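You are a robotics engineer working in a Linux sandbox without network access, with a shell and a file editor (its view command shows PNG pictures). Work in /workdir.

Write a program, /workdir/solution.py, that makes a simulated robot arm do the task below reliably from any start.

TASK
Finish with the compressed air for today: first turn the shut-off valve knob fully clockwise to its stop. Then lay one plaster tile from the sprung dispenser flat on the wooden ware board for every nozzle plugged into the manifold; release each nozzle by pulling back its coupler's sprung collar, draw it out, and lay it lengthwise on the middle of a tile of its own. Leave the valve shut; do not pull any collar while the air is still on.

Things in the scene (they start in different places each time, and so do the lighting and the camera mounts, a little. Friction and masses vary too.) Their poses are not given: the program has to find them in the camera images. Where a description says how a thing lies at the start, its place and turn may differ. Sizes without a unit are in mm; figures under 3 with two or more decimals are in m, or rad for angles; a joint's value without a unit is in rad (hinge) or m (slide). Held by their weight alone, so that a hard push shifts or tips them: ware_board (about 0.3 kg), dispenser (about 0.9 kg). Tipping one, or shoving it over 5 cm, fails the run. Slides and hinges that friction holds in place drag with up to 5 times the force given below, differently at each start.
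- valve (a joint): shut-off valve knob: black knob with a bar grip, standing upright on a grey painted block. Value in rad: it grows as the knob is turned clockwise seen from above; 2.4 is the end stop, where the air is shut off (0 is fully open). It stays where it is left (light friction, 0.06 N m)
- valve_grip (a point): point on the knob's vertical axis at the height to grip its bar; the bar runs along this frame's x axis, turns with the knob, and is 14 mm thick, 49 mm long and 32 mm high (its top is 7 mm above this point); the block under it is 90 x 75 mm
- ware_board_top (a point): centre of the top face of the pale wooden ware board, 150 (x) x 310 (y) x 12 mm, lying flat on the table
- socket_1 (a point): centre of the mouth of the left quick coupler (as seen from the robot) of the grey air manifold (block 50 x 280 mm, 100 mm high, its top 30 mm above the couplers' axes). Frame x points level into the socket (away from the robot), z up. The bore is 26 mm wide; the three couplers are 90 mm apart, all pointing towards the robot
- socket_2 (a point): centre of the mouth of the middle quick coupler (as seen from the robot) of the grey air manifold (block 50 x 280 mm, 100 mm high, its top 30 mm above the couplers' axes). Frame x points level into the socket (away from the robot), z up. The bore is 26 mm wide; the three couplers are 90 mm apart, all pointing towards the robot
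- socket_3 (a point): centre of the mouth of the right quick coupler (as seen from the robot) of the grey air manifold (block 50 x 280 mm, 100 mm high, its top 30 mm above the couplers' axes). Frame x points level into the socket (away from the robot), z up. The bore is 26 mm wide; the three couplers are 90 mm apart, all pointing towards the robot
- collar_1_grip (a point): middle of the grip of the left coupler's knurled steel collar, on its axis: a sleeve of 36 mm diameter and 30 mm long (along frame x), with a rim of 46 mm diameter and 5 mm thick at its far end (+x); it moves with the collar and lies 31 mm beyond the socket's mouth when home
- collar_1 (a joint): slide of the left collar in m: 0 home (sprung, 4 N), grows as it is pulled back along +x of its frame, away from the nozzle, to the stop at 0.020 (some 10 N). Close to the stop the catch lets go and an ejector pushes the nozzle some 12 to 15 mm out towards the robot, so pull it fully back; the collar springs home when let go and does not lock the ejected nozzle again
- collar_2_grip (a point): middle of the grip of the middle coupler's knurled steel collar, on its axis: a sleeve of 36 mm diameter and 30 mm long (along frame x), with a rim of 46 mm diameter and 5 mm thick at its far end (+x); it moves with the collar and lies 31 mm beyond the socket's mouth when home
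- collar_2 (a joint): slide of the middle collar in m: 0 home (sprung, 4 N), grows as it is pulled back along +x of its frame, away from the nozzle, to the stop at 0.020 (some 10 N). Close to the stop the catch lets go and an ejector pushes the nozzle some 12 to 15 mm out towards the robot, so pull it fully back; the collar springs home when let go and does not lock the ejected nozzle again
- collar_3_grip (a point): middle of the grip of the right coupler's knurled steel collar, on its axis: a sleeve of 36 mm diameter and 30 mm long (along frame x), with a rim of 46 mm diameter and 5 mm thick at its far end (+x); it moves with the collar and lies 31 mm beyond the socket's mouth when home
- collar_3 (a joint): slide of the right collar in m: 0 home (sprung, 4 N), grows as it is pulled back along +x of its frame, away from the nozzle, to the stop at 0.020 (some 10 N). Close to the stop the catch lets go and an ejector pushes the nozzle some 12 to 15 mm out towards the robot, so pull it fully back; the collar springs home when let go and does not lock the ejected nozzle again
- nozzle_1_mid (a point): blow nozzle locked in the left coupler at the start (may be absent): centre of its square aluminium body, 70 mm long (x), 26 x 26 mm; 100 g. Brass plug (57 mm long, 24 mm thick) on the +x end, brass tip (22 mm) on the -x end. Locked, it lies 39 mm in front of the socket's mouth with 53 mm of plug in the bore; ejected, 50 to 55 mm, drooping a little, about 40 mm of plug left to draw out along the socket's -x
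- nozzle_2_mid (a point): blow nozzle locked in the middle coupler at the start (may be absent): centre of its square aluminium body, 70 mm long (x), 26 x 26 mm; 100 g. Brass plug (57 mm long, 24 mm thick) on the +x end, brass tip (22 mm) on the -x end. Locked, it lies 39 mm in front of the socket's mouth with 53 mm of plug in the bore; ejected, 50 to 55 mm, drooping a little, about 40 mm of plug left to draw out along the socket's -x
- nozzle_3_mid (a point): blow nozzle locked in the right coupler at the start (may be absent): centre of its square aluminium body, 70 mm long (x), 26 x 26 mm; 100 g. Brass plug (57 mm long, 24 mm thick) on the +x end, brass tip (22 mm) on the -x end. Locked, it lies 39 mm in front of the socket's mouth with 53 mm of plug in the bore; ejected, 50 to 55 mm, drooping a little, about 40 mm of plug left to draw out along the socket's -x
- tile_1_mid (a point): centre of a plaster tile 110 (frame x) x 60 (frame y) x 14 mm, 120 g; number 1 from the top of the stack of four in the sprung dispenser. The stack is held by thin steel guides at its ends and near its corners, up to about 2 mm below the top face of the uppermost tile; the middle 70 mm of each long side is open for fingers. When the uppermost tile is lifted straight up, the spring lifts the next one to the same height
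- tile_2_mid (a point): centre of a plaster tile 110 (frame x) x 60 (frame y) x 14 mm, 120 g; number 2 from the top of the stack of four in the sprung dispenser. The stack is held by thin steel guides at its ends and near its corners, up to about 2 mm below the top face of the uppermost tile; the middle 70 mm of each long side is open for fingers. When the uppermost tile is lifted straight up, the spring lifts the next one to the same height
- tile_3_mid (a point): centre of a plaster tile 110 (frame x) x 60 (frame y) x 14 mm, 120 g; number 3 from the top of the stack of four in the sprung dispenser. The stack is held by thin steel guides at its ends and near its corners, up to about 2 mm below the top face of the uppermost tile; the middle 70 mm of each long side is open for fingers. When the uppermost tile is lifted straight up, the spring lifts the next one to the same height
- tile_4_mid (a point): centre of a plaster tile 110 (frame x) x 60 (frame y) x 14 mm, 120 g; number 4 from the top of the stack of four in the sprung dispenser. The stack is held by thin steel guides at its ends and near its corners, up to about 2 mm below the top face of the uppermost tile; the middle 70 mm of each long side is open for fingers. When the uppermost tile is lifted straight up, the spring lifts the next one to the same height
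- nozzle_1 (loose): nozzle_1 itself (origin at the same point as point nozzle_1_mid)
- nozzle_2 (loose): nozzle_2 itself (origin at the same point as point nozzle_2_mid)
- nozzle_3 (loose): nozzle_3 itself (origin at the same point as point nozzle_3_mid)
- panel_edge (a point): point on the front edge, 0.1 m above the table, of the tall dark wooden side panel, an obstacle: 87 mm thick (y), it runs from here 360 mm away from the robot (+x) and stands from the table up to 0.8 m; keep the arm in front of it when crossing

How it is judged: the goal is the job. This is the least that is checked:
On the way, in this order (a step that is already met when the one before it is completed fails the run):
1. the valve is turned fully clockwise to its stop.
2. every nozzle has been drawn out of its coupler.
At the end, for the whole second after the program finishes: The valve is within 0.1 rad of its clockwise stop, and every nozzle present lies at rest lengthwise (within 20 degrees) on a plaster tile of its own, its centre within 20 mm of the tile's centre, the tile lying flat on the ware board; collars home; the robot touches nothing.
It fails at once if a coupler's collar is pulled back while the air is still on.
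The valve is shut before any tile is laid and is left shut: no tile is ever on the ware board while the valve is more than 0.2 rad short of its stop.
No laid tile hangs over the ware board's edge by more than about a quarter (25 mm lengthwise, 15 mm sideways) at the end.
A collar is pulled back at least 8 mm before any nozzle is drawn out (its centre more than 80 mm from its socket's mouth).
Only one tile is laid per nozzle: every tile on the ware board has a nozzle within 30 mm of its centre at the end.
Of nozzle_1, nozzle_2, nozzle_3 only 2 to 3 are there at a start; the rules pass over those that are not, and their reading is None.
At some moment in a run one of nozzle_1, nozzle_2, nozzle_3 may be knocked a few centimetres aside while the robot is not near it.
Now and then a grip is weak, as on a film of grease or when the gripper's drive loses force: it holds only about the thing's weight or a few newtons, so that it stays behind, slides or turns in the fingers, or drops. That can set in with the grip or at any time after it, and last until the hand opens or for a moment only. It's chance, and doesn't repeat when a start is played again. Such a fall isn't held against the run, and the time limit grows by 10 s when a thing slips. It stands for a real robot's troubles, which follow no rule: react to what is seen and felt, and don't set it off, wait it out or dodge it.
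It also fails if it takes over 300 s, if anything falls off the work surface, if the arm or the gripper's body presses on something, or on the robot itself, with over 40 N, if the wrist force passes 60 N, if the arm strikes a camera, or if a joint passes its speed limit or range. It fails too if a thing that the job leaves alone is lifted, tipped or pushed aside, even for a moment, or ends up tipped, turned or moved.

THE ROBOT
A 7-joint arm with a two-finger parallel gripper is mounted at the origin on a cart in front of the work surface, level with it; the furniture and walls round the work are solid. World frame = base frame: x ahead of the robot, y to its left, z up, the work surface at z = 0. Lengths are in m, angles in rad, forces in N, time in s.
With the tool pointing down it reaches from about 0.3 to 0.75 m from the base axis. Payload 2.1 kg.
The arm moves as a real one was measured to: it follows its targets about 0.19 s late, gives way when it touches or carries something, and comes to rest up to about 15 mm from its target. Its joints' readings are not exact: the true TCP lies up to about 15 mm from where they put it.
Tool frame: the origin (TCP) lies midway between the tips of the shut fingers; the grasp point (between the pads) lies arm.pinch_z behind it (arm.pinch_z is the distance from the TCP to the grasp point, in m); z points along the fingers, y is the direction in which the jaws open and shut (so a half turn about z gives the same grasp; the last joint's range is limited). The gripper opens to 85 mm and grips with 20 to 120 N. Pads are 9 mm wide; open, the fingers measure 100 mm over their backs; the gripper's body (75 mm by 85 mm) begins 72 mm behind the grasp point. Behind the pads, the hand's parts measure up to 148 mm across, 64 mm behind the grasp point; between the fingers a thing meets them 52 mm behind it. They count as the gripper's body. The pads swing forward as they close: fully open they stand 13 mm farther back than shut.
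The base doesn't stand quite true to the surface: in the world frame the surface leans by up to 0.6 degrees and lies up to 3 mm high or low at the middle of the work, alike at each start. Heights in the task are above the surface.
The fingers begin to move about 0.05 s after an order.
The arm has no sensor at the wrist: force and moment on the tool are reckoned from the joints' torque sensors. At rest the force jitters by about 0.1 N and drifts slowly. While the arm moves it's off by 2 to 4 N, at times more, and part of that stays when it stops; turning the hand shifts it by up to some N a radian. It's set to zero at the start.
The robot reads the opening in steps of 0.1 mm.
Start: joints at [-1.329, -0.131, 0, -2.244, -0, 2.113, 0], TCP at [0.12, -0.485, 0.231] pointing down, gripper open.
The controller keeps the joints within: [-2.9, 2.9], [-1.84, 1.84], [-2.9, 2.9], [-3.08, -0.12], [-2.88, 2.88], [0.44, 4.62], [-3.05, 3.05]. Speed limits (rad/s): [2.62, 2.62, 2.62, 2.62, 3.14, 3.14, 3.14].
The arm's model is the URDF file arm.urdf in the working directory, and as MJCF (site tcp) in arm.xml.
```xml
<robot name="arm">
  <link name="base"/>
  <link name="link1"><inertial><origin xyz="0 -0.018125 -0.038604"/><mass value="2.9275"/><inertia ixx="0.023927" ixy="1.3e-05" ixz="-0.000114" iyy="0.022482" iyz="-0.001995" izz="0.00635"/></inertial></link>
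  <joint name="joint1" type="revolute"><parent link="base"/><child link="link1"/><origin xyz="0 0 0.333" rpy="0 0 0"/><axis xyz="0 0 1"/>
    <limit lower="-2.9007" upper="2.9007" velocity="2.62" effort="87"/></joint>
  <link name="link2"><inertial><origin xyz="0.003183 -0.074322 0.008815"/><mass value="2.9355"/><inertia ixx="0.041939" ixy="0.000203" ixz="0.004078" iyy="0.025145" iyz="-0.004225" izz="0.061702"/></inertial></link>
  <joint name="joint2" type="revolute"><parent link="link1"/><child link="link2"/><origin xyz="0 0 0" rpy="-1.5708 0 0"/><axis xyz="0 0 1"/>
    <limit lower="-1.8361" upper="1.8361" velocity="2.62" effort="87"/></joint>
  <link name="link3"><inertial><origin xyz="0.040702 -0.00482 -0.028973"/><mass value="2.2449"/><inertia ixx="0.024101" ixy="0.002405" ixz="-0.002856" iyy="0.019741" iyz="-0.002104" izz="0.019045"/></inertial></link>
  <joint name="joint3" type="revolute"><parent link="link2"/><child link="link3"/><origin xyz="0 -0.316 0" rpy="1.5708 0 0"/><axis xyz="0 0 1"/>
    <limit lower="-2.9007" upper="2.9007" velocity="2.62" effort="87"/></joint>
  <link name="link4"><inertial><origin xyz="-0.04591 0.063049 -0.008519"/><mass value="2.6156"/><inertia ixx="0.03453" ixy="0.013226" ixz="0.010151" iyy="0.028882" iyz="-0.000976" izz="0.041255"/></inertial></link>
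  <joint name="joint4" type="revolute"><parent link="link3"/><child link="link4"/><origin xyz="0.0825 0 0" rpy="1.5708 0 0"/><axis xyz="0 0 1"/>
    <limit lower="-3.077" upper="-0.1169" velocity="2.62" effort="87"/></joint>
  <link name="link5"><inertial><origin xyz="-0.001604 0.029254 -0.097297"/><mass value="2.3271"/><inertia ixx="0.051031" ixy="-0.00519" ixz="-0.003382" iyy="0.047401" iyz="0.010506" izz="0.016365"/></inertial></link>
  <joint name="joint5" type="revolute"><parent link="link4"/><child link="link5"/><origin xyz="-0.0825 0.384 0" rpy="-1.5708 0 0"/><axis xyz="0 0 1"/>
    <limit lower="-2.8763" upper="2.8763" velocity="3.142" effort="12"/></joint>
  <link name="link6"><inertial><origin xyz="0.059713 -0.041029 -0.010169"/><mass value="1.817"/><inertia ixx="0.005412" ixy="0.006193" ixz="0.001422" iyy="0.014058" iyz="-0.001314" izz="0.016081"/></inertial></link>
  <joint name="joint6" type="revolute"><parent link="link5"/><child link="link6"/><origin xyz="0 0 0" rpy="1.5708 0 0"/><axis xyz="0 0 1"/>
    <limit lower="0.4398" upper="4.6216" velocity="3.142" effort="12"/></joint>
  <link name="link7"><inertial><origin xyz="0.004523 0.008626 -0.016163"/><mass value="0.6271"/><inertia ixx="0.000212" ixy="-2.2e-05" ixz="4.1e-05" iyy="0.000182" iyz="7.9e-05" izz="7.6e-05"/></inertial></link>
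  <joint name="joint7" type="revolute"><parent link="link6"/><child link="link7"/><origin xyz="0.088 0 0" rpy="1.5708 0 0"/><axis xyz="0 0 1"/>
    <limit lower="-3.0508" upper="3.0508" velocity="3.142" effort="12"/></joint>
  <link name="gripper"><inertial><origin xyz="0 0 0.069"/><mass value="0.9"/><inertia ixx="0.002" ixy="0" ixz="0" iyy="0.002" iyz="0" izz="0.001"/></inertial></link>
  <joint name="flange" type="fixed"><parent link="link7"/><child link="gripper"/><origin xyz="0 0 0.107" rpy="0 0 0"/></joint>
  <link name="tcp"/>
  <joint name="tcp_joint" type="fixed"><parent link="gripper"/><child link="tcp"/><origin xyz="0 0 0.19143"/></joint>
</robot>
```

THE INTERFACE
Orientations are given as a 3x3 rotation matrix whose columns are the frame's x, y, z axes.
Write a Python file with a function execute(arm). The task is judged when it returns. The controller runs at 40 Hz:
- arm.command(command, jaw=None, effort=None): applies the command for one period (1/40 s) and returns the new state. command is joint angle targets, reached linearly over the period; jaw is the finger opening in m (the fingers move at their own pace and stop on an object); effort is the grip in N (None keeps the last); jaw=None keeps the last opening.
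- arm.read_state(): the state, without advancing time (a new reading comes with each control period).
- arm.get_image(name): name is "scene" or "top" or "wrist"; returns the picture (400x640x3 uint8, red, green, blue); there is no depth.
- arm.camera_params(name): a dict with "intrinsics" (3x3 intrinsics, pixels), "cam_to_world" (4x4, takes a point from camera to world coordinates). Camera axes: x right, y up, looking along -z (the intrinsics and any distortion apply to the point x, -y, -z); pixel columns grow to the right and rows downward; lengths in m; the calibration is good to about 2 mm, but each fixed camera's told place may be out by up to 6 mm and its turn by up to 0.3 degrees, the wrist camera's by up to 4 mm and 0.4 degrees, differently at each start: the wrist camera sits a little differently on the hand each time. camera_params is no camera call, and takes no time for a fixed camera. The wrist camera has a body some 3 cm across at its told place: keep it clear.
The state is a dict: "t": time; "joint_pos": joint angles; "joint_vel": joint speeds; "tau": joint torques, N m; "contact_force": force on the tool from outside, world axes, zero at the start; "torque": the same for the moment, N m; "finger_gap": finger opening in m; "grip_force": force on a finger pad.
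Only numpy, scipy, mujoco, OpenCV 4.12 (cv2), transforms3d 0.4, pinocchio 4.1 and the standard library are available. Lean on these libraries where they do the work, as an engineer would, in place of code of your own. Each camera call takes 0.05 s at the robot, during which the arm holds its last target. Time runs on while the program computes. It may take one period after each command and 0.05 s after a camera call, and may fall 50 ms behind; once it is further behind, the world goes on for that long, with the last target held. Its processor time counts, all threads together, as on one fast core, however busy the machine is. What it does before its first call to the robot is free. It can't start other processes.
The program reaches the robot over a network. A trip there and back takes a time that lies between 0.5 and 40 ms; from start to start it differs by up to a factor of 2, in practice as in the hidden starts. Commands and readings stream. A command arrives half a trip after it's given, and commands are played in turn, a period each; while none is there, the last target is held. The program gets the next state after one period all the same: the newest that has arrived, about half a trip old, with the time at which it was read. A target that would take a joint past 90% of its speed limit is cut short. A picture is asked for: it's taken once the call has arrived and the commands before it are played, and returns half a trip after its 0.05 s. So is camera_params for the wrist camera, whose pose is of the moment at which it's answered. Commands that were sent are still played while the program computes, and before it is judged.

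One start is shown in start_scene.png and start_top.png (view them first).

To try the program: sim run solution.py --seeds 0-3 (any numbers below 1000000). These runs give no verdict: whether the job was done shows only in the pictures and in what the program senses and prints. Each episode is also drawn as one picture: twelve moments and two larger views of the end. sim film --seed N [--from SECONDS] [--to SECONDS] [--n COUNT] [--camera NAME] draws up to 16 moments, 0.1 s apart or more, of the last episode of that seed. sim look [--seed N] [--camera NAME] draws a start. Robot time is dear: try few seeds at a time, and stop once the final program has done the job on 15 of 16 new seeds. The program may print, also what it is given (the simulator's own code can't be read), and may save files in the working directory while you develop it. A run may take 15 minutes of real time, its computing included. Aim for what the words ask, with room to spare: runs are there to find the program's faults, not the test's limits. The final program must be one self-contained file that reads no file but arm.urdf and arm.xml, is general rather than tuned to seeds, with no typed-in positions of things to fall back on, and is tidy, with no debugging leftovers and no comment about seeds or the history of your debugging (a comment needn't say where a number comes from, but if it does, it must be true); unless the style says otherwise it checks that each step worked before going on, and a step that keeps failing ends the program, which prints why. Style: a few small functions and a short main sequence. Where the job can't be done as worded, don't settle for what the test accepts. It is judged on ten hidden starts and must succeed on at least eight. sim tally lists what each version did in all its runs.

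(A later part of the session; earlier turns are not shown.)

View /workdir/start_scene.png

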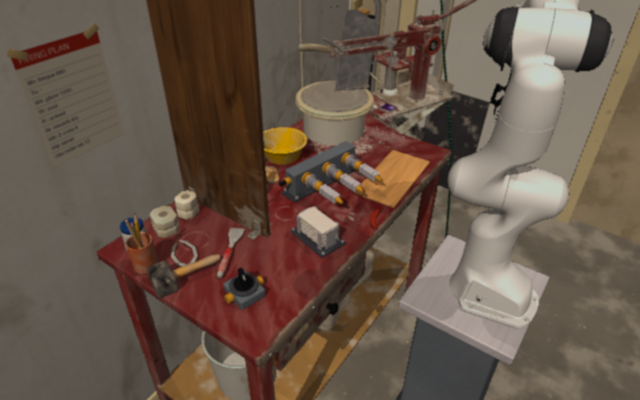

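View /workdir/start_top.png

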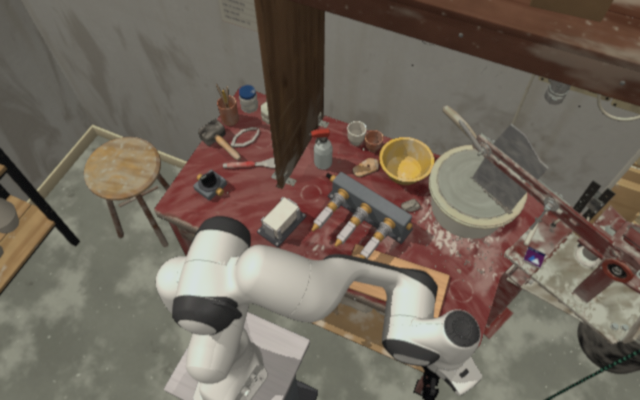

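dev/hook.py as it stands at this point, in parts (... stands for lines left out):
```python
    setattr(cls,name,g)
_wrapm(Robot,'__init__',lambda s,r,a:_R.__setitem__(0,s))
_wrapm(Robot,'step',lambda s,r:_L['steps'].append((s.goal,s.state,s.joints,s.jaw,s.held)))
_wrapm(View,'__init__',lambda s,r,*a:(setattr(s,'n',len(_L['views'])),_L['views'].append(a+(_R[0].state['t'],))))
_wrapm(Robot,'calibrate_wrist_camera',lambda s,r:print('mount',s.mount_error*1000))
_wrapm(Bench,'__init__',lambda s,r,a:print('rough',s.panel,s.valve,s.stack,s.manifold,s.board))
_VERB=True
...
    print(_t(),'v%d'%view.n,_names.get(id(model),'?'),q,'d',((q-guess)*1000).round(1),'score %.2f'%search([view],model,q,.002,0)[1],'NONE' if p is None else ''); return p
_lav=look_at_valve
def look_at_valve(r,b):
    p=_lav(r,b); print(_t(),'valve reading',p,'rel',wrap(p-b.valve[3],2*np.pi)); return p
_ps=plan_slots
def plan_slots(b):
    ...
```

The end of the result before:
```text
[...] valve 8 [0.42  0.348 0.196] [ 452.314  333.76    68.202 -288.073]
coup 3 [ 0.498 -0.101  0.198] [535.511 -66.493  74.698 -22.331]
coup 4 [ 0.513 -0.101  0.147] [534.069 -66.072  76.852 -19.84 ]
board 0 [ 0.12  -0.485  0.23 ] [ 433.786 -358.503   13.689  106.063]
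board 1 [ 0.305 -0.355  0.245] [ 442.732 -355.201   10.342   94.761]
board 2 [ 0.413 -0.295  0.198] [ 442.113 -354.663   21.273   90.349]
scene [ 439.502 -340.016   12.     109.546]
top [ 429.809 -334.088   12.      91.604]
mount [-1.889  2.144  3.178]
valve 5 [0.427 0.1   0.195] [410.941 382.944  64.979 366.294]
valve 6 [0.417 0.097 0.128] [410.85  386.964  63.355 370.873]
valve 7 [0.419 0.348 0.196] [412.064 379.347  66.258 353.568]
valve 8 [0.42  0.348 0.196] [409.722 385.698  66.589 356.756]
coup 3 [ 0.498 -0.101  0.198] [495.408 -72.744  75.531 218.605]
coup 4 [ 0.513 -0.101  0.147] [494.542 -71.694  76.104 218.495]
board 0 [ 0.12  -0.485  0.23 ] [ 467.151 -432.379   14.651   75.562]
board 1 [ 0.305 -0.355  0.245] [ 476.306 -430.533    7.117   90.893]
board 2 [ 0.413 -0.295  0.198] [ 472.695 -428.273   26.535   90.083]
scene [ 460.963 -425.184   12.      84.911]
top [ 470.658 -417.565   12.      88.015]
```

```bash
cd /workdir; cat > dev/a9.py <<'E'
from geo import *
from scipy.optimize import least_squares
sift=cv2.SIFT_create(contrastThreshold=.01)
for k in (0,1):
    log,shots=pickle.load(open(f'dev/p1_{k}.pkl','rb'))
    W=[s for s in shots if s[0]=='wrist'][:9];K=W[0][2]['intrinsics']
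    T0=np.eye(4);T0[:3,3],T0[:3,:3]=fk(W[0][3]['joint_pos']);Mo=np.linalg.inv(T0)@W[0][2]['cam_to_world']
    mask=np.zeros((400,640),np.uint8);mask[:235]=255
    F=[sift.detectAndCompute(cv2.cvtColor(w[1],cv2.COLOR_RGB2GRAY),mask) for w in W]
    P=[]
    for i in range(9):
        for j in range(i+1,9):
            m=[a for a,b in cv2.BFMatcher().knnMatch(F[i][1],F[j][1],2) if a.distance<.65*b.distance]
            if len(m)>8: P.append((i,j,np.array([F[i][0][a.queryIdx].pt for a in m])-.25,np.array([F[j][0][a.trainIdx].pt for a in m])-.25))
    print([(i,j,len(a)) for i,j,a,b in P])
    def res(x,prior):
        C=[]
        for w in W:
            p,R=fk(w[3]['joint_pos']+np.r_[0,x[10:15],0]);C.append((p+R@(Mo[:3,3]+x[3:6]),R@Rot.from_rotvec(x[:3]).as_matrix()@Mo[:3,:3]))
        def rays(uv,R):
            n=(uv-K[:2,2]-x[8:10]*100)/K[0,0]/(1+x[7]);n=n*(1-x[6]*(n**2).sum(1))[:,None];d=np.c_[n[:,0],-n[:,1],-np.ones(len(n))];return d@R.T
        out=[]
        for i,j,a,b in P:
            da,db=rays(a,C[i][1]),rays(b,C[j][1]);t=C[j][0]-C[i][0];na=np.cross(t,da);nb=np.cross(t,db)
            out.append(294*(na*db).sum(1)/np.sqrt((na**2).sum(1)+(nb**2).sum(1)))
        return np.r_[np.concatenate(out),x/prior]
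    for name,pr in (('mount',[.03]*3+[.01]*3+[1e-6]*4+[1e-6]*5),('+joints',[.03]*3+[.01]*3+[1e-6]*4+[.02]*5),('+lens',[.03]*3+[.01]*3+[.1,.02,.05,.05]+[.02]*5),('lens, tight mount',[.002]*3+[.002]*3+[.1,.02,.05,.05]+[.02]*5)):
        pr=np.array(pr)*.3;x=np.zeros(15)
        for fs in (2,.3): x=least_squares(res,x,args=(pr,),loss='cauchy',f_scale=fs,x_scale=pr).x
        print(name,'med',np.median(abs(res(x,pr))).round(3),'rot deg',np.degrees(x[:3]),'t',x[3:6]*1000,'k1,f,c',x[6:10],'dq deg',np.degrees(x[10:]))
E
python dev/a9.py
```

```text
[(0, 1, 142), (0, 2, 49), (0, 4, 11), (0, 5, 22), (0, 6, 24), (0, 7, 11), (1, 2, 125), (1, 3, 30), (1, 4, 28), (1, 5, 68), (1, 6, 61), (1, 7, 15), (2, 3, 34), (2, 4, 21), (2, 5, 101), (2, 6, 107), (2, 7, 57), (2, 8, 14), (3, 4, 159), (3, 5, 51), (3, 6, 41), (3, 7, 27), (3, 8, 17), (4, 5, 34), (4, 6, 27), (4, 7, 18), (5, 6, 273), (5, 7, 119), (5, 8, 34), (6, 7, 99), (6, 8, 37), (7, 8, 63)]
mount med 0.376 rot deg [ 0.539 -0.583  0.597] t [ -2.141   1.013 -11.427] k1,f,c [-0.  0. -0. -0.] dq deg [ 0. -0. -0.  0. -0.]
+joints med 0.151 rot deg [ 0.05  -0.136 -0.289] t [-3.006 -2.023  0.141] k1,f,c [-0.  0.  0. -0.] dq deg [ 0.468  0.355 -0.066  0.515 -0.644]
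+lens med 0.153 rot deg [ 0.099 -0.174 -0.303] t [-3.039 -2.064  0.044] k1,f,c [-0.001  0.002  0.003 -0.002] dq deg [ 0.38   0.36  -0.095  0.523 -0.667]
lens, tight mount med 0.154 rot deg [ 0.086 -0.168 -0.299] t [-3.063 -2.082  0.003] k1,f,c [-0.001  0.002  0.003 -0.002] dq deg [ 0.381  0.352 -0.094  0.521 -0.667]
[(0, 1, 189), (0, 2, 50), (0, 3, 14), (0, 4, 10), (0, 5, 23), (0, 6, 33), (0, 7, 16), (1, 2, 133), (1, 3, 36), (1, 4, 40), (1, 5, 60), (1, 6, 55), (1, 7, 20), (2, 3, 30), (2, 4, 28), (2, 5, 83), (2, 6, 88), (2, 7, 60), (2, 8, 14), (3, 4, 198), (3, 5, 49), (3, 6, 39), (3, 7, 34), (3, 8, 10), (4, 5, 27), (4, 6, 22), (4, 7, 12), (5, 6, 247), (5, 7, 109), (5, 8, 30), (6, 7, 89), (6, 8, 25), (7, 8, 33)]
mount med 0.405 rot deg [ 0.824 -0.587  0.593] t [-2.287  6.501 -7.109] k1,f,c [-0.  0. -0. -0.] dq deg [ 0. -0. -0.  0. -0.]
+joints med 0.179 rot deg [ 0.287 -0.124 -0.304] t [-3.348  2.762  0.395] k1,f,c [-0.  0. -0. -0.] dq deg [ 0.341  0.307 -0.182  0.526 -0.611]
+lens med 0.178 rot deg [ 0.275 -0.083 -0.299] t [-3.347  2.652  0.262] k1,f,c [-0.002  0.002 -0.     0.003] dq deg [ 0.199  0.268 -0.266  0.522 -0.595]
lens, tight mount med 0.179 rot deg [ 0.276 -0.002 -0.302] t [-3.43   2.61   0.009] k1,f,c [-0.002  0.002  0.     0.008] dq deg [ 0.201  0.257 -0.258  0.524 -0.593]
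```

```bash
cd /workdir; python - <<'E'
import sys; sys.path.insert(0,'dev')
from show import *
L=pickle.load(open('dev/log/s1.pkl','rb'))
a=L['views'][8];v=View(*a[:3]);c=(110,300,230,370)
m=cv2.cvtColor(np.uint8(255*cv2.resize(v.masks['pale'][c[0]:c[1],c[2]:c[3]],None,fx=5,fy=5)),cv2.COLOR_GRAY2BGR)
sheet([overlay(L,8,5,c),m])
p=L['fits'][-1][2]; print(search([v],TILE_TOP,p,.02,.1),p)
E
```

View /workdir/dev/m0.png

```text
(array([0.46082648, 0.16080261, 0.07729496, 0.13449661]), np.float64(0.6116712093353271)) [0.46082648 0.16080261 0.07729496 0.13449661]
```

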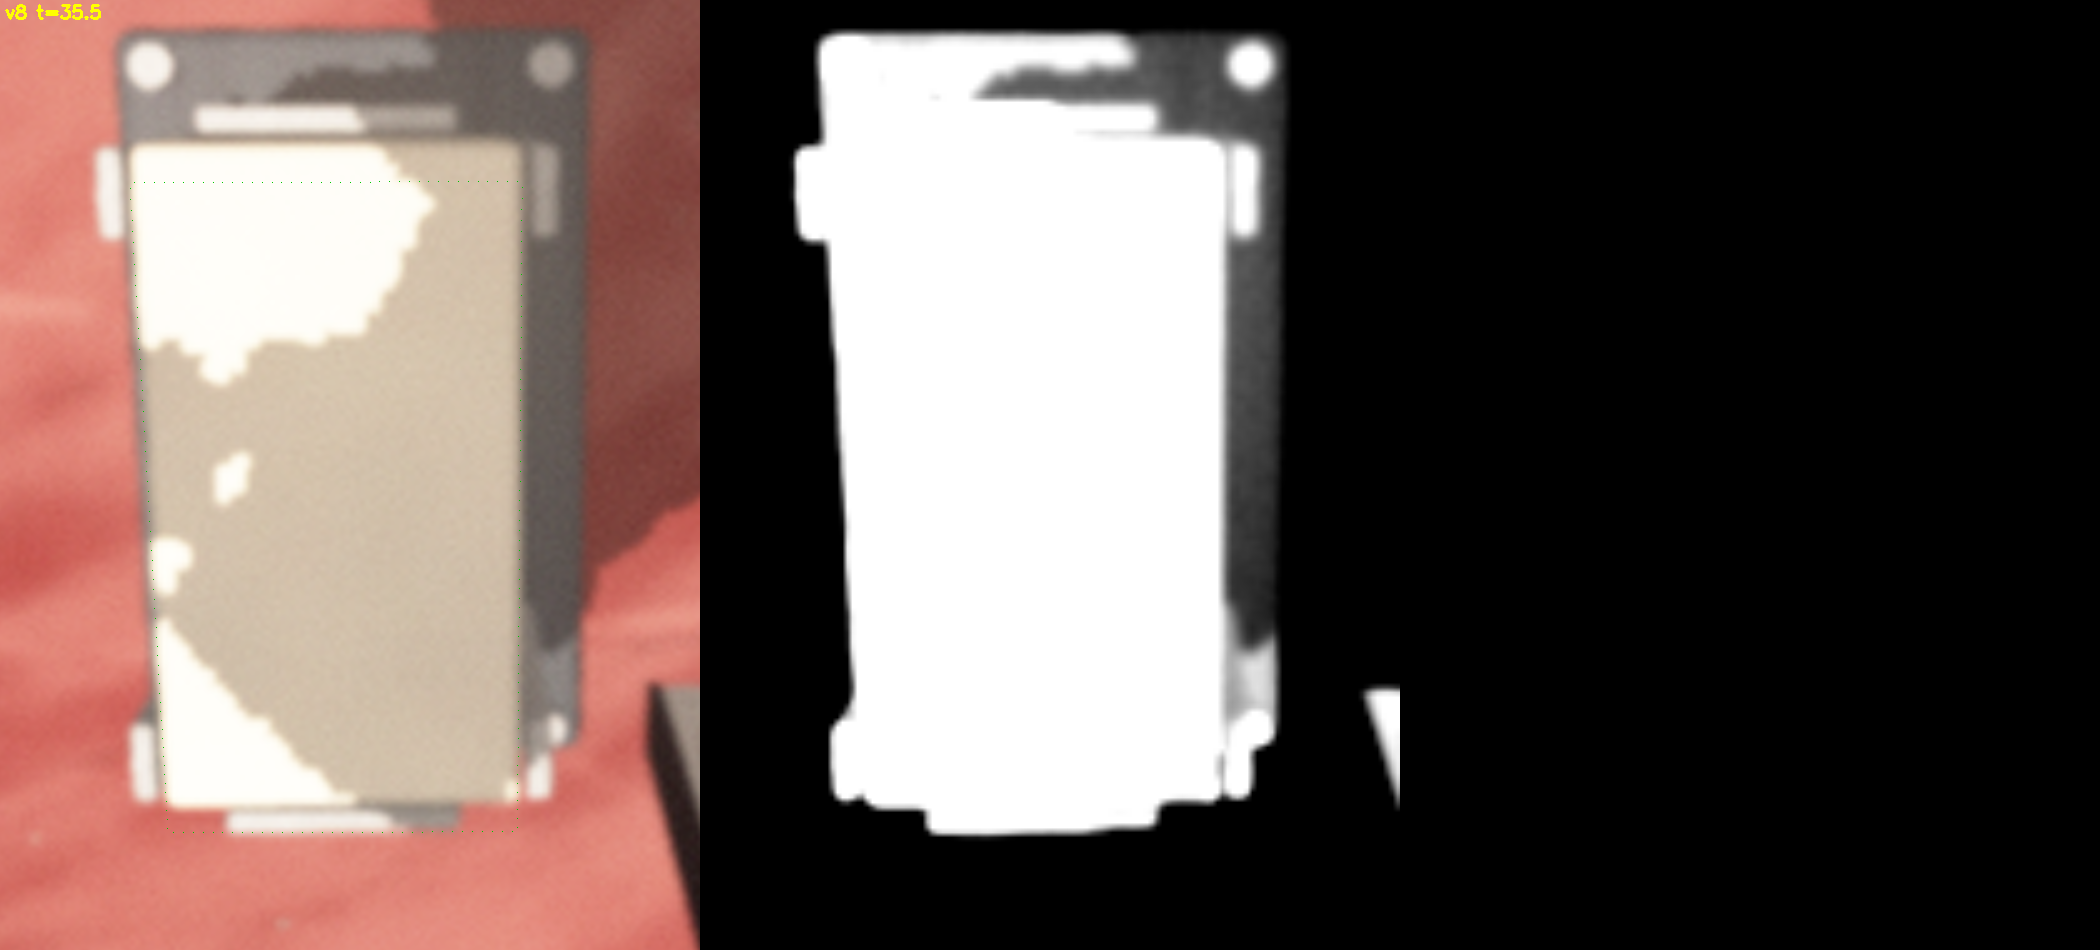

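```bash
cd /workdir; python - <<'E'
import re
s=open('solution.py').read()
def rep(a,b,n=1):
    global s
    assert s.count(a)>=1,a
    s=s.replace(a,b)
rep('import itertools\nfrom collections import deque\n','import itertools\nfrom collections import deque\nfrom contextlib import suppress\n')
rep('''    """One attempt went wrong; the step may be tried again."""
''','''    """One attempt went wrong; the step may be tried again."""


class Contact(Mishap):
    """A move ended early against something."""
''')
rep('''TILE_TOP = [("pale", box((-55, 55), (-30, 30), (0,)))]
''','''GUIDES = ([("pale", box(x, (-19, 19), (-2,))) for x in ((-60, -57), (57, 60))]
          + [("pale", box(x, y, (-2,))) for x in ((-54, -40), (40, 54)) for y in ((-35, -32), (32, 35))])
TOP_TILE = [("pale", box((-55, 55), (-30, 30), (0,)))]
''')
rep("pale=neutral * ramp(g, 80, 150),","pale=neutral * ramp(np.log(g), np.log(70), np.log(240)),")
rep("for span in (6, 4, 2.5, 2):","for span in (5, 3, 2, 2):")
a=s.index('class Robot:')
s=s[:a]+'''class Robot:
    """Moves the downward-pointing hand, making up for the soft joints' friction and sag."""

    # Fitted to the arm's logged response and to wrist pictures taken from several poses.
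    JOINT_STIFFNESS = np.diag([40, 30, 50, 25, 35, 25, 10])
    FLANGE_STIFFNESS = np.diag([400, 400, 400, 15, 15, 15])
    FRICTION = np.array([0.7, 0.98, 0.6, 0.76, 0.6, 0.76, 0.32])
    SAG = np.array([0, 0, 1.9])
    READING_ERROR = np.radians([0.6, 0.35, 0.33, -0.15, 0.52, -0.63, 0])
    HAND_ROOM = 0.115  # what the hand and its camera need around the tool axis, 0.19 m above the tips

    def __init__(self, arm):
        self.model = mujoco.MjModel.from_xml_path("arm.xml")
        self.data = mujoco.MjData(self.model)
        self.arm, self.state = arm, arm.read_state()
        self.target = self.joints()
        self.recent = deque([self.target] * 8, maxlen=8)
        self.goal = self.pose()
        self.trim, self.push = np.zeros(7), np.zeros(3)
        self.jaw, self.effort = 0.085, 40
        self.held = None  # the finger gap on the load, while there is one
        self.parted = None  # where a load last left the fingers
        self.panel = self.cruise = None
        self.intrinsics, self.mount = self.calibrate_wrist_camera()

    def joints(self):
        return self.state["joint_pos"] + self.READING_ERROR

    def tool_frame(self, joints):
        self.data.qpos[:] = joints
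        mujoco.mj_kinematics(self.model, self.data)
        mujoco.mj_comPos(self.model, self.data)
        return np.r_[np.c_[self.data.site_xmat[0].reshape(3, 3), self.data.site_xpos[0]], [[0, 0, 0, 1]]]

    def jacobian(self, point):
        jac = np.zeros((6, 7))
        mujoco.mj_jac(self.model, self.data, jac[:3], jac[3:], point, self.model.body("gripper").id)
        return jac

    def pose(self):
        tool = self.tool_frame(self.joints())
        return np.r_[tool[:3, 3], np.arctan2(tool[1, 0], tool[0, 0])]

    def attitude(self):
        """Pointing down, but leaning away from the panel as far as the hand needs."""
        away = self.goal[:2] - [max(self.goal[0], self.panel[0]), self.panel[1]]
        distance = np.linalg.norm(away)
        lean = max(self.HAND_ROOM - distance, 0) / 0.19 * np.array([-away[1], away[0], 0]) / distance
        return Rotation.from_rotvec(lean).as_matrix() @ spin(self.goal[3]) @ np.diag([1, -1, -1])

    def step(self):
        """One control period towards self.goal, pressing with self.push; the elbow is kept upright."""
        tool = self.tool_frame(self.target)
        tip, flange = self.jacobian(tool[:3, 3]), self.jacobian(self.data.body("gripper").xpos)
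        turn = Rotation.from_matrix(self.attitude() @ tool[:3, :3].T).as_rotvec()
        error = np.r_[self.goal[:3] - tool[:3, 3], turn, -self.target[2]]
        self.target = self.target + np.linalg.solve(np.vstack([tip, np.eye(7)[2]]), error)
        stiffness = self.JOINT_STIFFNESS + flange.T @ self.FLANGE_STIFFNESS @ flange
        if abs(self.target - self.recent[0]).max() < 0.01:
            self.trim += 0.05 * stiffness @ (self.recent[0] - self.joints())
            self.trim = np.clip(self.trim, -self.FRICTION, self.FRICTION)
        else:
            self.trim *= 0.95
        self.recent.append(self.target)
        heading = np.clip((self.target - self.joints() - 0.07 * self.state["joint_vel"]) / 0.002, -1, 1)
        torque = self.FRICTION * heading + tip[:3].T @ (self.SAG + self.push) + self.trim
        command = self.target + np.linalg.solve(stiffness, torque) - self.READING_ERROR
        self.state = self.arm.command(command, self.jaw, self.effort)

    def move(self, goal, speed=0.2, push=(0, 0, 0), limit=20):
        """A smooth straight move, given up if the load is lost or the force changes by more than limit."""
        start, push_before, force_before = self.goal, self.push, self.state["contact_force"]
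        seconds = 0.5 + max(np.linalg.norm((goal - start)[:3]) / speed, abs(goal[3] - start[3]) / 1.2)
        for u in np.r_[np.linspace(0, 1, round(40 * seconds))[1:], np.ones(8)]:
            u = u ** 3 * (10 - 15 * u + 6 * u * u)
            self.goal, self.push = start + u * (goal - start), push_before + u * (push - push_before)
            self.step()
            if self.held and self.state["finger_gap"] < self.held - 0.008:
                self.halt()
                raise Mishap("the load slipped out of the fingers")
            if np.linalg.norm(self.state["contact_force"] - force_before) > limit:
                self.halt()
                raise Contact("the hand met something")

    def halt(self):
        """Stop pressing and come to rest where the hand is."""
        start, push = self.goal, self.push
        for u in np.linspace(0.1, 1, 10):
            here = self.pose()
            here[3] = start[3] + wrap(here[3] - start[3], 2 * np.pi)
            self.goal, self.push = start + u * (here - start), (1 - u) * push
            self.step()

    def settle(self, tolerance):
        for _ in range(40):
            still = abs(self.state["joint_vel"]).max() < 0.008
            if still and np.linalg.norm((self.pose() - self.goal)[:3]) < tolerance:
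                return
            self.step()

    def travel(self, pose, rise=0.0):
        """Go to above the pose at cruising height plus rise, passing in front of the panel."""
        if self.goal[2] < self.cruise - 0.005:
            self.move(at_height(self.goal, self.cruise), 0.1)
        start, goal = self.goal, at_height(pose, self.cruise + rise)
        line, front = np.linspace(start, goal, 50), self.panel[0] - self.HAND_ROOM - 0.01
        risky = (abs(line[:, 1] - self.panel[1]) < self.HAND_ROOM) & (line[:, 0] > front)
        if risky.any() and abs(goal[1] - start[1]) > self.HAND_ROOM:
            for corner in (start, goal):
                if corner[0] > front:
                    self.move(np.r_[front, corner[1:]], 0.25)
        self.move(goal, 0.25)

    def fingers(self, gap, effort=40):
        """Open or close the jaws and wait until they stop; returns the gap."""
        self.jaw, self.effort, self.held = gap, effort, None
        gaps = []
        while len(gaps) < 10 or (abs(gaps[-1] - gaps[-5]) > 0.0003 and len(gaps) < 80):
            self.step()
            gaps.append(self.state["finger_gap"])
        return gaps[-1]

    def grasp(self, pose, width, effort, spare=0.024):
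        """Come down with the tool's centre point to the pose and close on a thing of that width."""
        self.jaw = min(width + spare, 0.085)
        self.move(at_height(pose, self.goal[2]))
        self.move(pose, 0.08, limit=10)
        self.settle(0.001)
        gap = self.fingers(0.0, effort)
        self.goal = np.r_[self.pose()[:2], self.goal[2:]]
        if not width - 0.008 < gap < width + 0.004:
            raise Mishap(f"the fingers closed to {gap / MM:.0f} mm on a thing {width / MM:.0f} mm wide")
        if self.state["grip_force"] < effort / 3:
            raise Mishap("the grip is weak")
        self.held = gap

    def set_down(self, pose):
        """Carry the load to the pose, lower it until it rests and let go."""
        self.travel(pose)
        with suppress(Contact):
            self.move(offset(pose, z=0.01), 0.1, limit=15)
            self.move(offset(pose, z=-0.006), 0.015, limit=5)
        self.let_go()

    def let_go(self, spare=0.018):
        """Open the fingers a little and rise to cruising height."""
        if self.held:
            self.parted = self.goal
        self.fingers(min(self.state["finger_gap"] + spare, 0.085))
        self.move(at_height(self.goal, max(self.cruise, self.goal[2])), 0.15, limit=40)
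        self.jaw = 0.085

    def fixed_view(self, name):
        camera = self.arm.camera_params(name)
        return View(self.arm.get_image(name), camera["intrinsics"], camera["cam_to_world"])

    def look(self):
        self.settle(0.004)
        image = self.arm.get_image("wrist")
        self.state = self.arm.read_state()
        return View(image, self.intrinsics, self.tool_frame(self.joints()) @ self.mount)

    def calibrate_wrist_camera(self):
        """The camera's intrinsics and its pose on the hand, corrected by where it sees the open pads."""
        camera = self.arm.camera_params("wrist")
        mount = np.linalg.inv(self.tool_frame(self.state["joint_pos"])) @ camera["cam_to_world"]
        view = View(self.arm.get_image("wrist"), camera["intrinsics"], mount)
        rough, _ = search([view], OPEN_PADS, np.zeros(4), 0.008, 0, 0.0005)
        mount[:3, 3] -= refine(view, OPEN_PADS, rough, (0.005, 0.005, 0.005, 1e-4))[:3]
        return camera["intrinsics"], mount


# ---------------------------------------------------------------- the job
# Where the tool's centre point goes, in height above the thing's own origin.
KNOB_GRIP, TILE_GRIP, COLLAR_GRIP, NOZZLE_GRIP = -0.018, -0.0135, -0.012, -0.009


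class Bench:
    """Where things are, as last seen."""

    def __init__(self, views):
        def find(name, model, height, turn):
            pose, score = search(views, model, np.array([0.5, 0, height, 0]), (0.2, 0.55), turn, 0.004)
            if score < 0.2:
                raise Failure(f"the {name} was not found")
            return pose

        self.panel = find_panel(views)
        self.valve = find("valve", VALVE, 0.074, np.pi / 2)
        self.stack = find("dispenser", STACK, 0.078, np.pi / 2)
        self.manifold = find("manifold", MANIFOLD, 0.07, 0.8)
        self.board = find("ware board", BOARD, 0.012, np.pi / 2)
        self.plugged = []  # lanes that still hold a nozzle
        self.tiles = []  # tiles on the board
        self.served = 0  # how many of them should have a nozzle by now


def retry(step, robot, *args):
    """Run the step until it gets through without a mishap."""
    name = step.__name__.replace("_", " ")
    for _ in range(TRIES):
        try:
            return step(robot, *args)
        except Mishap as mishap:
            print(f"{name}: {mishap}")
            robot.let_go()
    raise Failure(f"'{name}' failed {TRIES} times")


def need(pose, name):
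    if pose is None:
        raise Mishap(f"the {name} is not where it was expected")
    return pose


def facing_out(pose):
    """The same grasp with the wrist camera on the robot's side."""
    return np.r_[pose[:3], wrap(pose[3], np.pi)]


def lies_on(pose, place, distance, angle):
    near = pose is not None and np.linalg.norm((pose - place)[:2]) < distance and abs(pose[2] - place[2]) < 0.008
    return near and abs(wrap(pose[3] - place[3], np.pi)) < angle


def look_at_manifold(robot, bench, lane):
    robot.travel(offset(bench.manifold, COLLAR, lane), 0.01)
    view = robot.look()
    bench.manifold = need(locate(view, COUPLERS, bench.manifold, turn=0.2, least=0.25), "manifold")
    return view


def survey(robot, bench):
    """Measure the board and the manifold from close by, and see which couplers hold a nozzle."""
    robot.travel(bench.board, 0.05)
    bench.board = need(locate(robot.look(), BOARD, bench.board), "ware board")
    view = look_at_manifold(robot, bench, 0)
    robot.cruise = bench.manifold[2] + 0.06
    bench.plugged = [lane for lane in LANES if nozzle_in_lane(view, bench, lane) is not None]
    if not bench.plugged:
        raise Mishap("no nozzle is seen in the manifold")


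def look_at_valve(robot, bench):
    """The direction of the knob's white pointer."""
    robot.travel(bench.valve * [1, 1, 1, 0], 0.01)
    view = robot.look()
    bench.valve = need(locate(view, VALVE, bench.valve), "valve")
    rough, _ = search([view], POINTER, bench.valve, 0.004, np.pi, 0.0007)
    return refine(view, POINTER, rough, (0.003, 0.003, 0.001, 0.3))[3]


def shut_valve(robot, bench):
    """Turn the knob clockwise until its stop is felt, then see that the pointer agrees."""
    start = 1.3 + wrap(look_at_valve(robot, bench) - 1.3, np.pi)  # leaves the wrist room for the whole turn
    robot.grasp(np.r_[bench.valve[:2], bench.valve[2] + KNOB_GRIP, start], 0.014, 100, spare=0.03)
    torque_before = robot.state["torque"][2]
    while robot.state["torque"][2] - torque_before < 1.0:
        follow = 0.1 * (robot.pose() - robot.goal)[:2]
        robot.goal = robot.goal + np.r_[follow, 0, -0.45 / 40]
        robot.step()
        if abs(robot.state["finger_gap"] - robot.held) > 0.006 or start - robot.goal[3] > VALVE_STOP + 0.4:
            robot.halt()
            raise Mishap("the knob did not follow the fingers")
    robot.halt()
    robot.let_go(0.03)
    short = wrap(look_at_valve(robot, bench) - bench.valve[3] + VALVE_STOP, np.pi)
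    if abs(short) > 0.1:
        raise Mishap(f"the pointer is {short:.2f} rad from its stop")
    robot.parted = None


def clear_of_lanes(bench, slot, lanes, front):
    """Whether a tile, its nozzle and the hand at the slot miss the lanes, which begin at x = front."""
    patch = np.mgrid[-0.06:0.1:9j, -0.04:0.04:5j, 0:1].reshape(3, -1).T
    x, y, _ = to_local(bench.manifold, to_world(slot, patch)).T
    return not any(((x > front - 0.01) & (abs(y - lane) < 0.05)).any() for lane in lanes)


def plan_slots(bench):
    """A row of places for the tiles' top faces, right to left, as far left as the manifold allows."""
    count = len(bench.plugged)
    for pitch in (0.095, 0.085, 0.075):
        for first in np.arange(0.11 - pitch * (count - 1), -0.121, -0.005):
            slots = [offset(bench.board, -0.008, first + i * pitch, 0.014) for i in range(count)]
            if clear_of_lanes(bench, slots[-1], LANES, 0):
                return slots
    raise Failure("the manifold leaves no room for the tiles on the board")


def find_stray(robot, model, spots, heights, known):
    """Look down on each spot in turn for a thing other than the known (model, pose) ones."""
    def look():
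        view = robot.look()
        for thing in known:
            view.hide(*thing)
        return view

    for spot in spots:
        robot.travel(spot * [1, 1, 1, 0], 0.07)
        view = look()
        matches = [search([view], model, at_height(spot, z), 0.16, np.pi, 0.003) for z in heights]
        pose, score = max(matches, key=lambda match: match[1])
        if score > 0.3:
            robot.travel(facing_out(pose))
            pose = locate(look(), model, pose)
            if pose is not None:
                return pose
    return None


def lay_tile(robot, bench, slot):
    """Lay a tile at the slot: the one that has just gone astray, or else the dispenser's top one."""
    tile = None
    if robot.parted is not None:
        known = [(TILE, pose) for pose in bench.tiles + [bench.stack]]
        tile = find_stray(robot, TILE, [robot.parted], slot[2] + np.array([-0.006, 0.025, 0.065]), known)
        on_board = tile is not None and (abs(to_local(bench.board, tile[:3])[:2]) < (0.12, 0.2)).all()
        robot.parted = tile if on_board else None
    if tile is None:
        robot.travel(bench.stack)
        view = robot.look()
        rough = need(locate(view, TOP_TILE + GUIDES, bench.stack, turn=0.6, least=0.25), "top tile")
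        tile = bench.stack = facing_out(refine(view, TOP_TILE, rough))
    robot.grasp(offset(facing_out(tile), z=TILE_GRIP), 0.06, 50)
    robot.set_down(offset(slot, z=TILE_GRIP))
    tile = locate(robot.look(), TILE, slot)
    if not lies_on(tile, slot, 0.012, 0.15):
        raise Mishap("the tile does not lie in its place")
    bench.tiles.append(tile)
    robot.parted = None


def nozzle_in_lane(view, bench, lane):
    """How far along the lane its nozzle lies, or None if the coupler is empty."""
    pose = locate(view, NOZZLE_FRONT, offset(bench.manifold, -0.06, lane), 0.03, 0.1, least=0.3)
    if pose is None:
        return None
    along, across, up = to_local(bench.manifold, pose[:3])
    return along if abs(across - lane) < 0.015 and up > -0.03 else None


def pull_collar(robot, bench, lane):
    robot.grasp(offset(bench.manifold, COLLAR, lane, COLLAR_GRIP), 0.036, 60)
    home = robot.goal
    robot.move(offset(home, 0.028), 0.03, push=spin(home[3]) @ [12, 0, 0], limit=35)
    robot.move(home, 0.05, limit=35)
    robot.let_go()


def move_nozzle(robot, bench, lane, tile):
    """Release the lane's nozzle, draw it out and set it down on the tile."""
    along = nozzle_in_lane(look_at_manifold(robot, bench, lane), bench, lane)
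    if along is None:
        return
    if along > RELEASED:
        pull_collar(robot, bench, lane)
        along = need(nozzle_in_lane(look_at_manifold(robot, bench, lane), bench, lane), "nozzle")
        if along > RELEASED:
            raise Mishap("the nozzle is still locked")
    droop = along * 0.002 / max(PLUG_END + along, 0.008)
    robot.grasp(offset(bench.manifold, along, lane, droop + NOZZLE_GRIP), 0.026, 60)
    robot.move(offset(robot.goal, -PLUG_END - 0.02 - along), 0.04)
    nozzle = need(locate(robot.look(), NOZZLE, offset(robot.goal, z=-NOZZLE_GRIP), turn=0.1, least=0.25), "nozzle")
    if to_local(bench.manifold, nozzle[:3])[0] > -PLUG_END - 0.008:
        raise Mishap("the nozzle stayed behind")
    robot.set_down(offset(tile, -to_local(robot.pose(), nozzle[:3])[0], 0, 0.013 + NOZZLE_GRIP))


def check_board(robot, bench):
    """See that each served tile has its nozzle; pick up and lay again any that has not."""
    for _ in range(TRIES):
        robot.travel(bench.board, 0.05)
        view = robot.look()
        bench.tiles = [need(locate(view, TILE, tile, 0.025, least=0.2), "tile") for tile in bench.tiles]
        known, bare = [(NOZZLE_FRONT, offset(bench.manifold, LOCKED, lane)) for lane in bench.plugged], []
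        for tile in bench.tiles[:bench.served]:
            place = offset(tile, z=0.013)
            nozzle = locate(view, NOZZLE, place, 0.02, np.pi, least=0.2)
            if lies_on(nozzle, place, 0.012, 0.2):
                known.append((NOZZLE, nozzle))
            else:
                bare.append(place)
        if not bare:
            return
        spots = [bare[0], robot.parted, offset(bench.manifold, -0.08)]
        nozzle = find_stray(robot, NOZZLE, spots, bare[0][2] + np.array([-0.02, 0]), known)
        grip = facing_out(need(nozzle, "stray nozzle"))
        grip[2] = min(max(grip[2] + NOZZLE_GRIP, bare[0][2] - 0.01), grip[2] + 0.003)  # tips above the tiles
        robot.grasp(grip, 0.026, 60)
        robot.set_down(offset(bare[0], z=grip[2] - nozzle[2]))
    raise Mishap("a nozzle will not stay on its tile")


def execute(arm):
    robot = Robot(arm)
    try:
        bench = Bench([robot.fixed_view("scene"), robot.fixed_view("top")])
        robot.panel, robot.cruise = bench.panel, bench.manifold[2] + 0.07
        retry(survey, robot, bench)
        slots = plan_slots(bench)
        retry(shut_valve, robot, bench)
        while bench.plugged:
            # A place that lies under a plugged nozzle gets its tile once that nozzle is gone.
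            while slots and (len(bench.tiles) == bench.served or clear_of_lanes(bench, slots[0], bench.plugged, -0.11)):
                retry(lay_tile, robot, bench, slots.pop(0))
            retry(move_nozzle, robot, bench, bench.plugged.pop(0), bench.tiles[bench.served])
            bench.served += 1
            retry(check_board, robot, bench)
            robot.parted = None
    except (Failure, Mishap) as reason:
        print(f"Stopped: {reason}")
'''
rep('''LOCKED, EJECTED, COLLAR = -0.039, -0.052, 0.031  # along a lane, from the socket's mouth
''','''LOCKED, RELEASED, COLLAR = -0.039, -0.045, 0.031  # along a lane, from the socket's mouth
PLUG_END = 0.092  # from the nozzle's centre
VALVE_STOP = 2.4  # the pointer's turn from the long axis of the valve's block
''')
open('solution.py','w').write(s)
h=open('dev/hook.py').read()
h=h.replace("a+(_R[0].state['t'],)","a+((_R[0].state['t'],_R[0].state['joint_pos']) if _R[0] else (0,None))")
h=h.replace("print('mount',s.mount_error*1000))","(_L.__setitem__('mount',r[1]),print('mount',r[1][:3,3]*1000-[-69.311,-19.279,-172.116])))")
h=h.replace("'rel',wrap(p-b.valve[3],2*np.pi))","'short',wrap(p-b.valve[3]+2.4,np.pi))")
h+='''
_wrapm(Robot,'halt',lambda s,r:print(_t(),'  halt',s.goal))
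_fs=find_stray
def find_stray(*a):
    print(_t(),'STRAY SEARCH'); p=_fs(*a); print(_t(),'stray',p); return p
'''
open('dev/hook.py','w').write(h)
E
python - <<'E'
import sys; sys.path.insert(0,'dev')
from show import *
L=pickle.load(open('dev/log/s1.pkl','rb'));L['fits']=[]
for i in (7,8,9,10):
    v=View(*L['views'][i][:3]);r=locate(v,TOP_TILE+GUIDES,np.array([.448,.164,.078,.18]),turn=.6,least=0);p=refine(v,TOP_TILE,r);print(r,p,search([v],TOP_TILE+GUIDES,r,.002,0)[1])
E
time dev/go.sh 1-2; python dev/show.py 1
```

View /workdir/dev/m0.png

```text
seed 1: ran (1.72 s, 0.18 s of it while the program computed)
  peaks (forces smoothed over 0.04 s; joint_speed as a share of its limit): {'wrist_N': 0.07, 'joint_speed': 0.0}
  printed:
    tag 23437
    mount [-1.3543 -1.6551  2.6523]
    Traceback (most recent call last):
      File "/workdir/dev/logged.py", line 690, in execute
        try: _ex(arm)
             ~~~^^^^^
      File "/workdir/dev/logged.py", line 640, in execute
        bench = Bench([robot.fixed_view("scene"), robot.fixed_view("top")])
      File "/workdir/dev/logged.py", line 665, in g
        r=f(self,*a,**k); after(self,r,*a,**k); return r
      File "/workdir/dev/logged.py", line 432, in __init__
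        self.stack = find("dispenser", STACK, 0.078, np.pi / 2)
                     ~~~~^^^^^^^^^^^^^^^^^^^^^^^^^^^^^^^^^^^^^^
      File "/workdir/dev/logged.py", line 425, in find
        pose, score = search(views, model, np.array([0.5, 0, height, 0]), (0.2, 0.55), turn, 0.004)
                      ~~~~~~^^^^^^^^^^^^^^^^^^^^^^^^^^^^^^^^^^^^^^^^^^^^^^^^^^^^^^^^^^^^^^^^^^^^^^^
      File "/workdir/dev/logged.py", line 165, in search
        score[i] += cv2.matchTemplate(flat[colour], weights, cv2.TM_CCORR) / len(views)
                    ~~~~~~~~~~~~~~~~~^^^^^^^^^^^^^^^^^^^^^^^^^^^^^^^^^^^^^
    cv2.error: OpenCV(4.12.0) /io/opencv/modules/imgproc/src/templmatch.cpp:1168: error: (-215:Assertion failed) (depth == CV_8U || depth == CV_32F) && type == _templ.type() && _img.dims() <= 2 in function 'matchTemplate'
    
    
       0.0 end
seed 2: ran (1.72 s, 0.17 s of it while the program computed)
  peaks (forces smoothed over 0.04 s; joint_speed as a share of its limit): {'wrist_N': 0.07, 'joint_speed': 0.0}
  printed:
    tag 90145
    mount [-2.6273  1.3722  1.1497]
    Traceback (most recent call last):
      File "/workdir/dev/logged.py", line 690, in execute
        try: _ex(arm)
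             ~~~^^^^^
      File "/workdir/dev/logged.py", line 640, in execute
        bench = Bench([robot.fixed_view("scene"), robot.fixed_view("top")])
      File "/workdir/dev/logged.py", line 665, in g
        r=f(self,*a,**k); after(self,r,*a,**k); return r
      File "/workdir/dev/logged.py", line 432, in __init__
        self.stack = find("dispenser", STACK, 0.078, np.pi / 2)
                     ~~~~^^^^^^^^^^^^^^^^^^^^^^^^^^^^^^^^^^^^^^
      File "/workdir/dev/logged.py", line 425, in find
        pose, score = search(views, model, np.array([0.5, 0, height, 0]), (0.2, 0.55), turn, 0.004)
                      ~~~~~~^^^^^^^^^^^^^^^^^^^^^^^^^^^^^^^^^^^^^^^^^^^^^^^^^^^^^^^^^^^^^^^^^^^^^^^
      File "/workdir/dev/logged.py", line 165, in search
        score[i] += cv2.matchTemplate(flat[colour], weights, cv2.TM_CCORR) / len(views)
                    ~~~~~~~~~~~~~~~~~^^^^^^^^^^^^^^^^^^^^^^^^^^^^^^^^^^^^^
    cv2.error: OpenCV(4.12.0) /io/opencv/modules/imgproc/src/templmatch.cpp:1168: error: (-215:Assertion failed) (depth == CV_8U || depth == CV_32F) && type == _templ.type() && _img.dims() <= 2 in function 'matchTemplate'
    
    
       0.0 end
2 run
Traceback (most recent call last):
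  File "<stdin>", line 5, in <module>
  File "/workdir/solution.py", line 225, in locate
    pose = refine(view, model, search([view], model, guess, reach, turn)[0])
                               ~~~~~~^^^^^^^^^^^^^^^^^^^^^^^^^^^^^^^^^^^
  File "/workdir/solution.py", line 165, in search
    score[i] += cv2.matchTemplate(flat[colour], weights, cv2.TM_CCORR) / len(views)
                ~~~~~~~~~~~~~~~~~^^^^^^^^^^^^^^^^^^^^^^^^^^^^^^^^^^^^^
cv2.error: OpenCV(4.12.0) /io/opencv/modules/imgproc/src/templmatch.cpp:1168: error: (-215:Assertion failed) (depth == CV_8U || depth == CV_32F) && type == _templ.type() && _img.dims() <= 2 in function 'matchTemplate'


real	0m9.395s
user	0m0.085s
sys	0m0.022s
Traceback (most recent call last):
  File "/workdir/dev/show.py", line 16, in <module>
    sheet([overlay(L,i,1.25,(30,350,110,510)) for i in idx],4) if len(idx)>6 else sheet([overlay(L,i,1.5,(0,400,0,640)) for i in idx],2)
                                                                                  ~~~~~^^^^^^^^^^^^^^^^^^^^^^^^^^^^^^^^^^^^^^^^^^^^^^^^^
  File "/workdir/dev/show.py", line 12, in sheet
    ims=ims+[0*ims[0]]*(-len(ims)%w); cv2.imwrite('dev/m0.png',np.vstack([np.hstack(ims[r:r+w]) for r in range(0,len(ims),w)]))
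               ~~~^^^
IndexError: list index out of range
```

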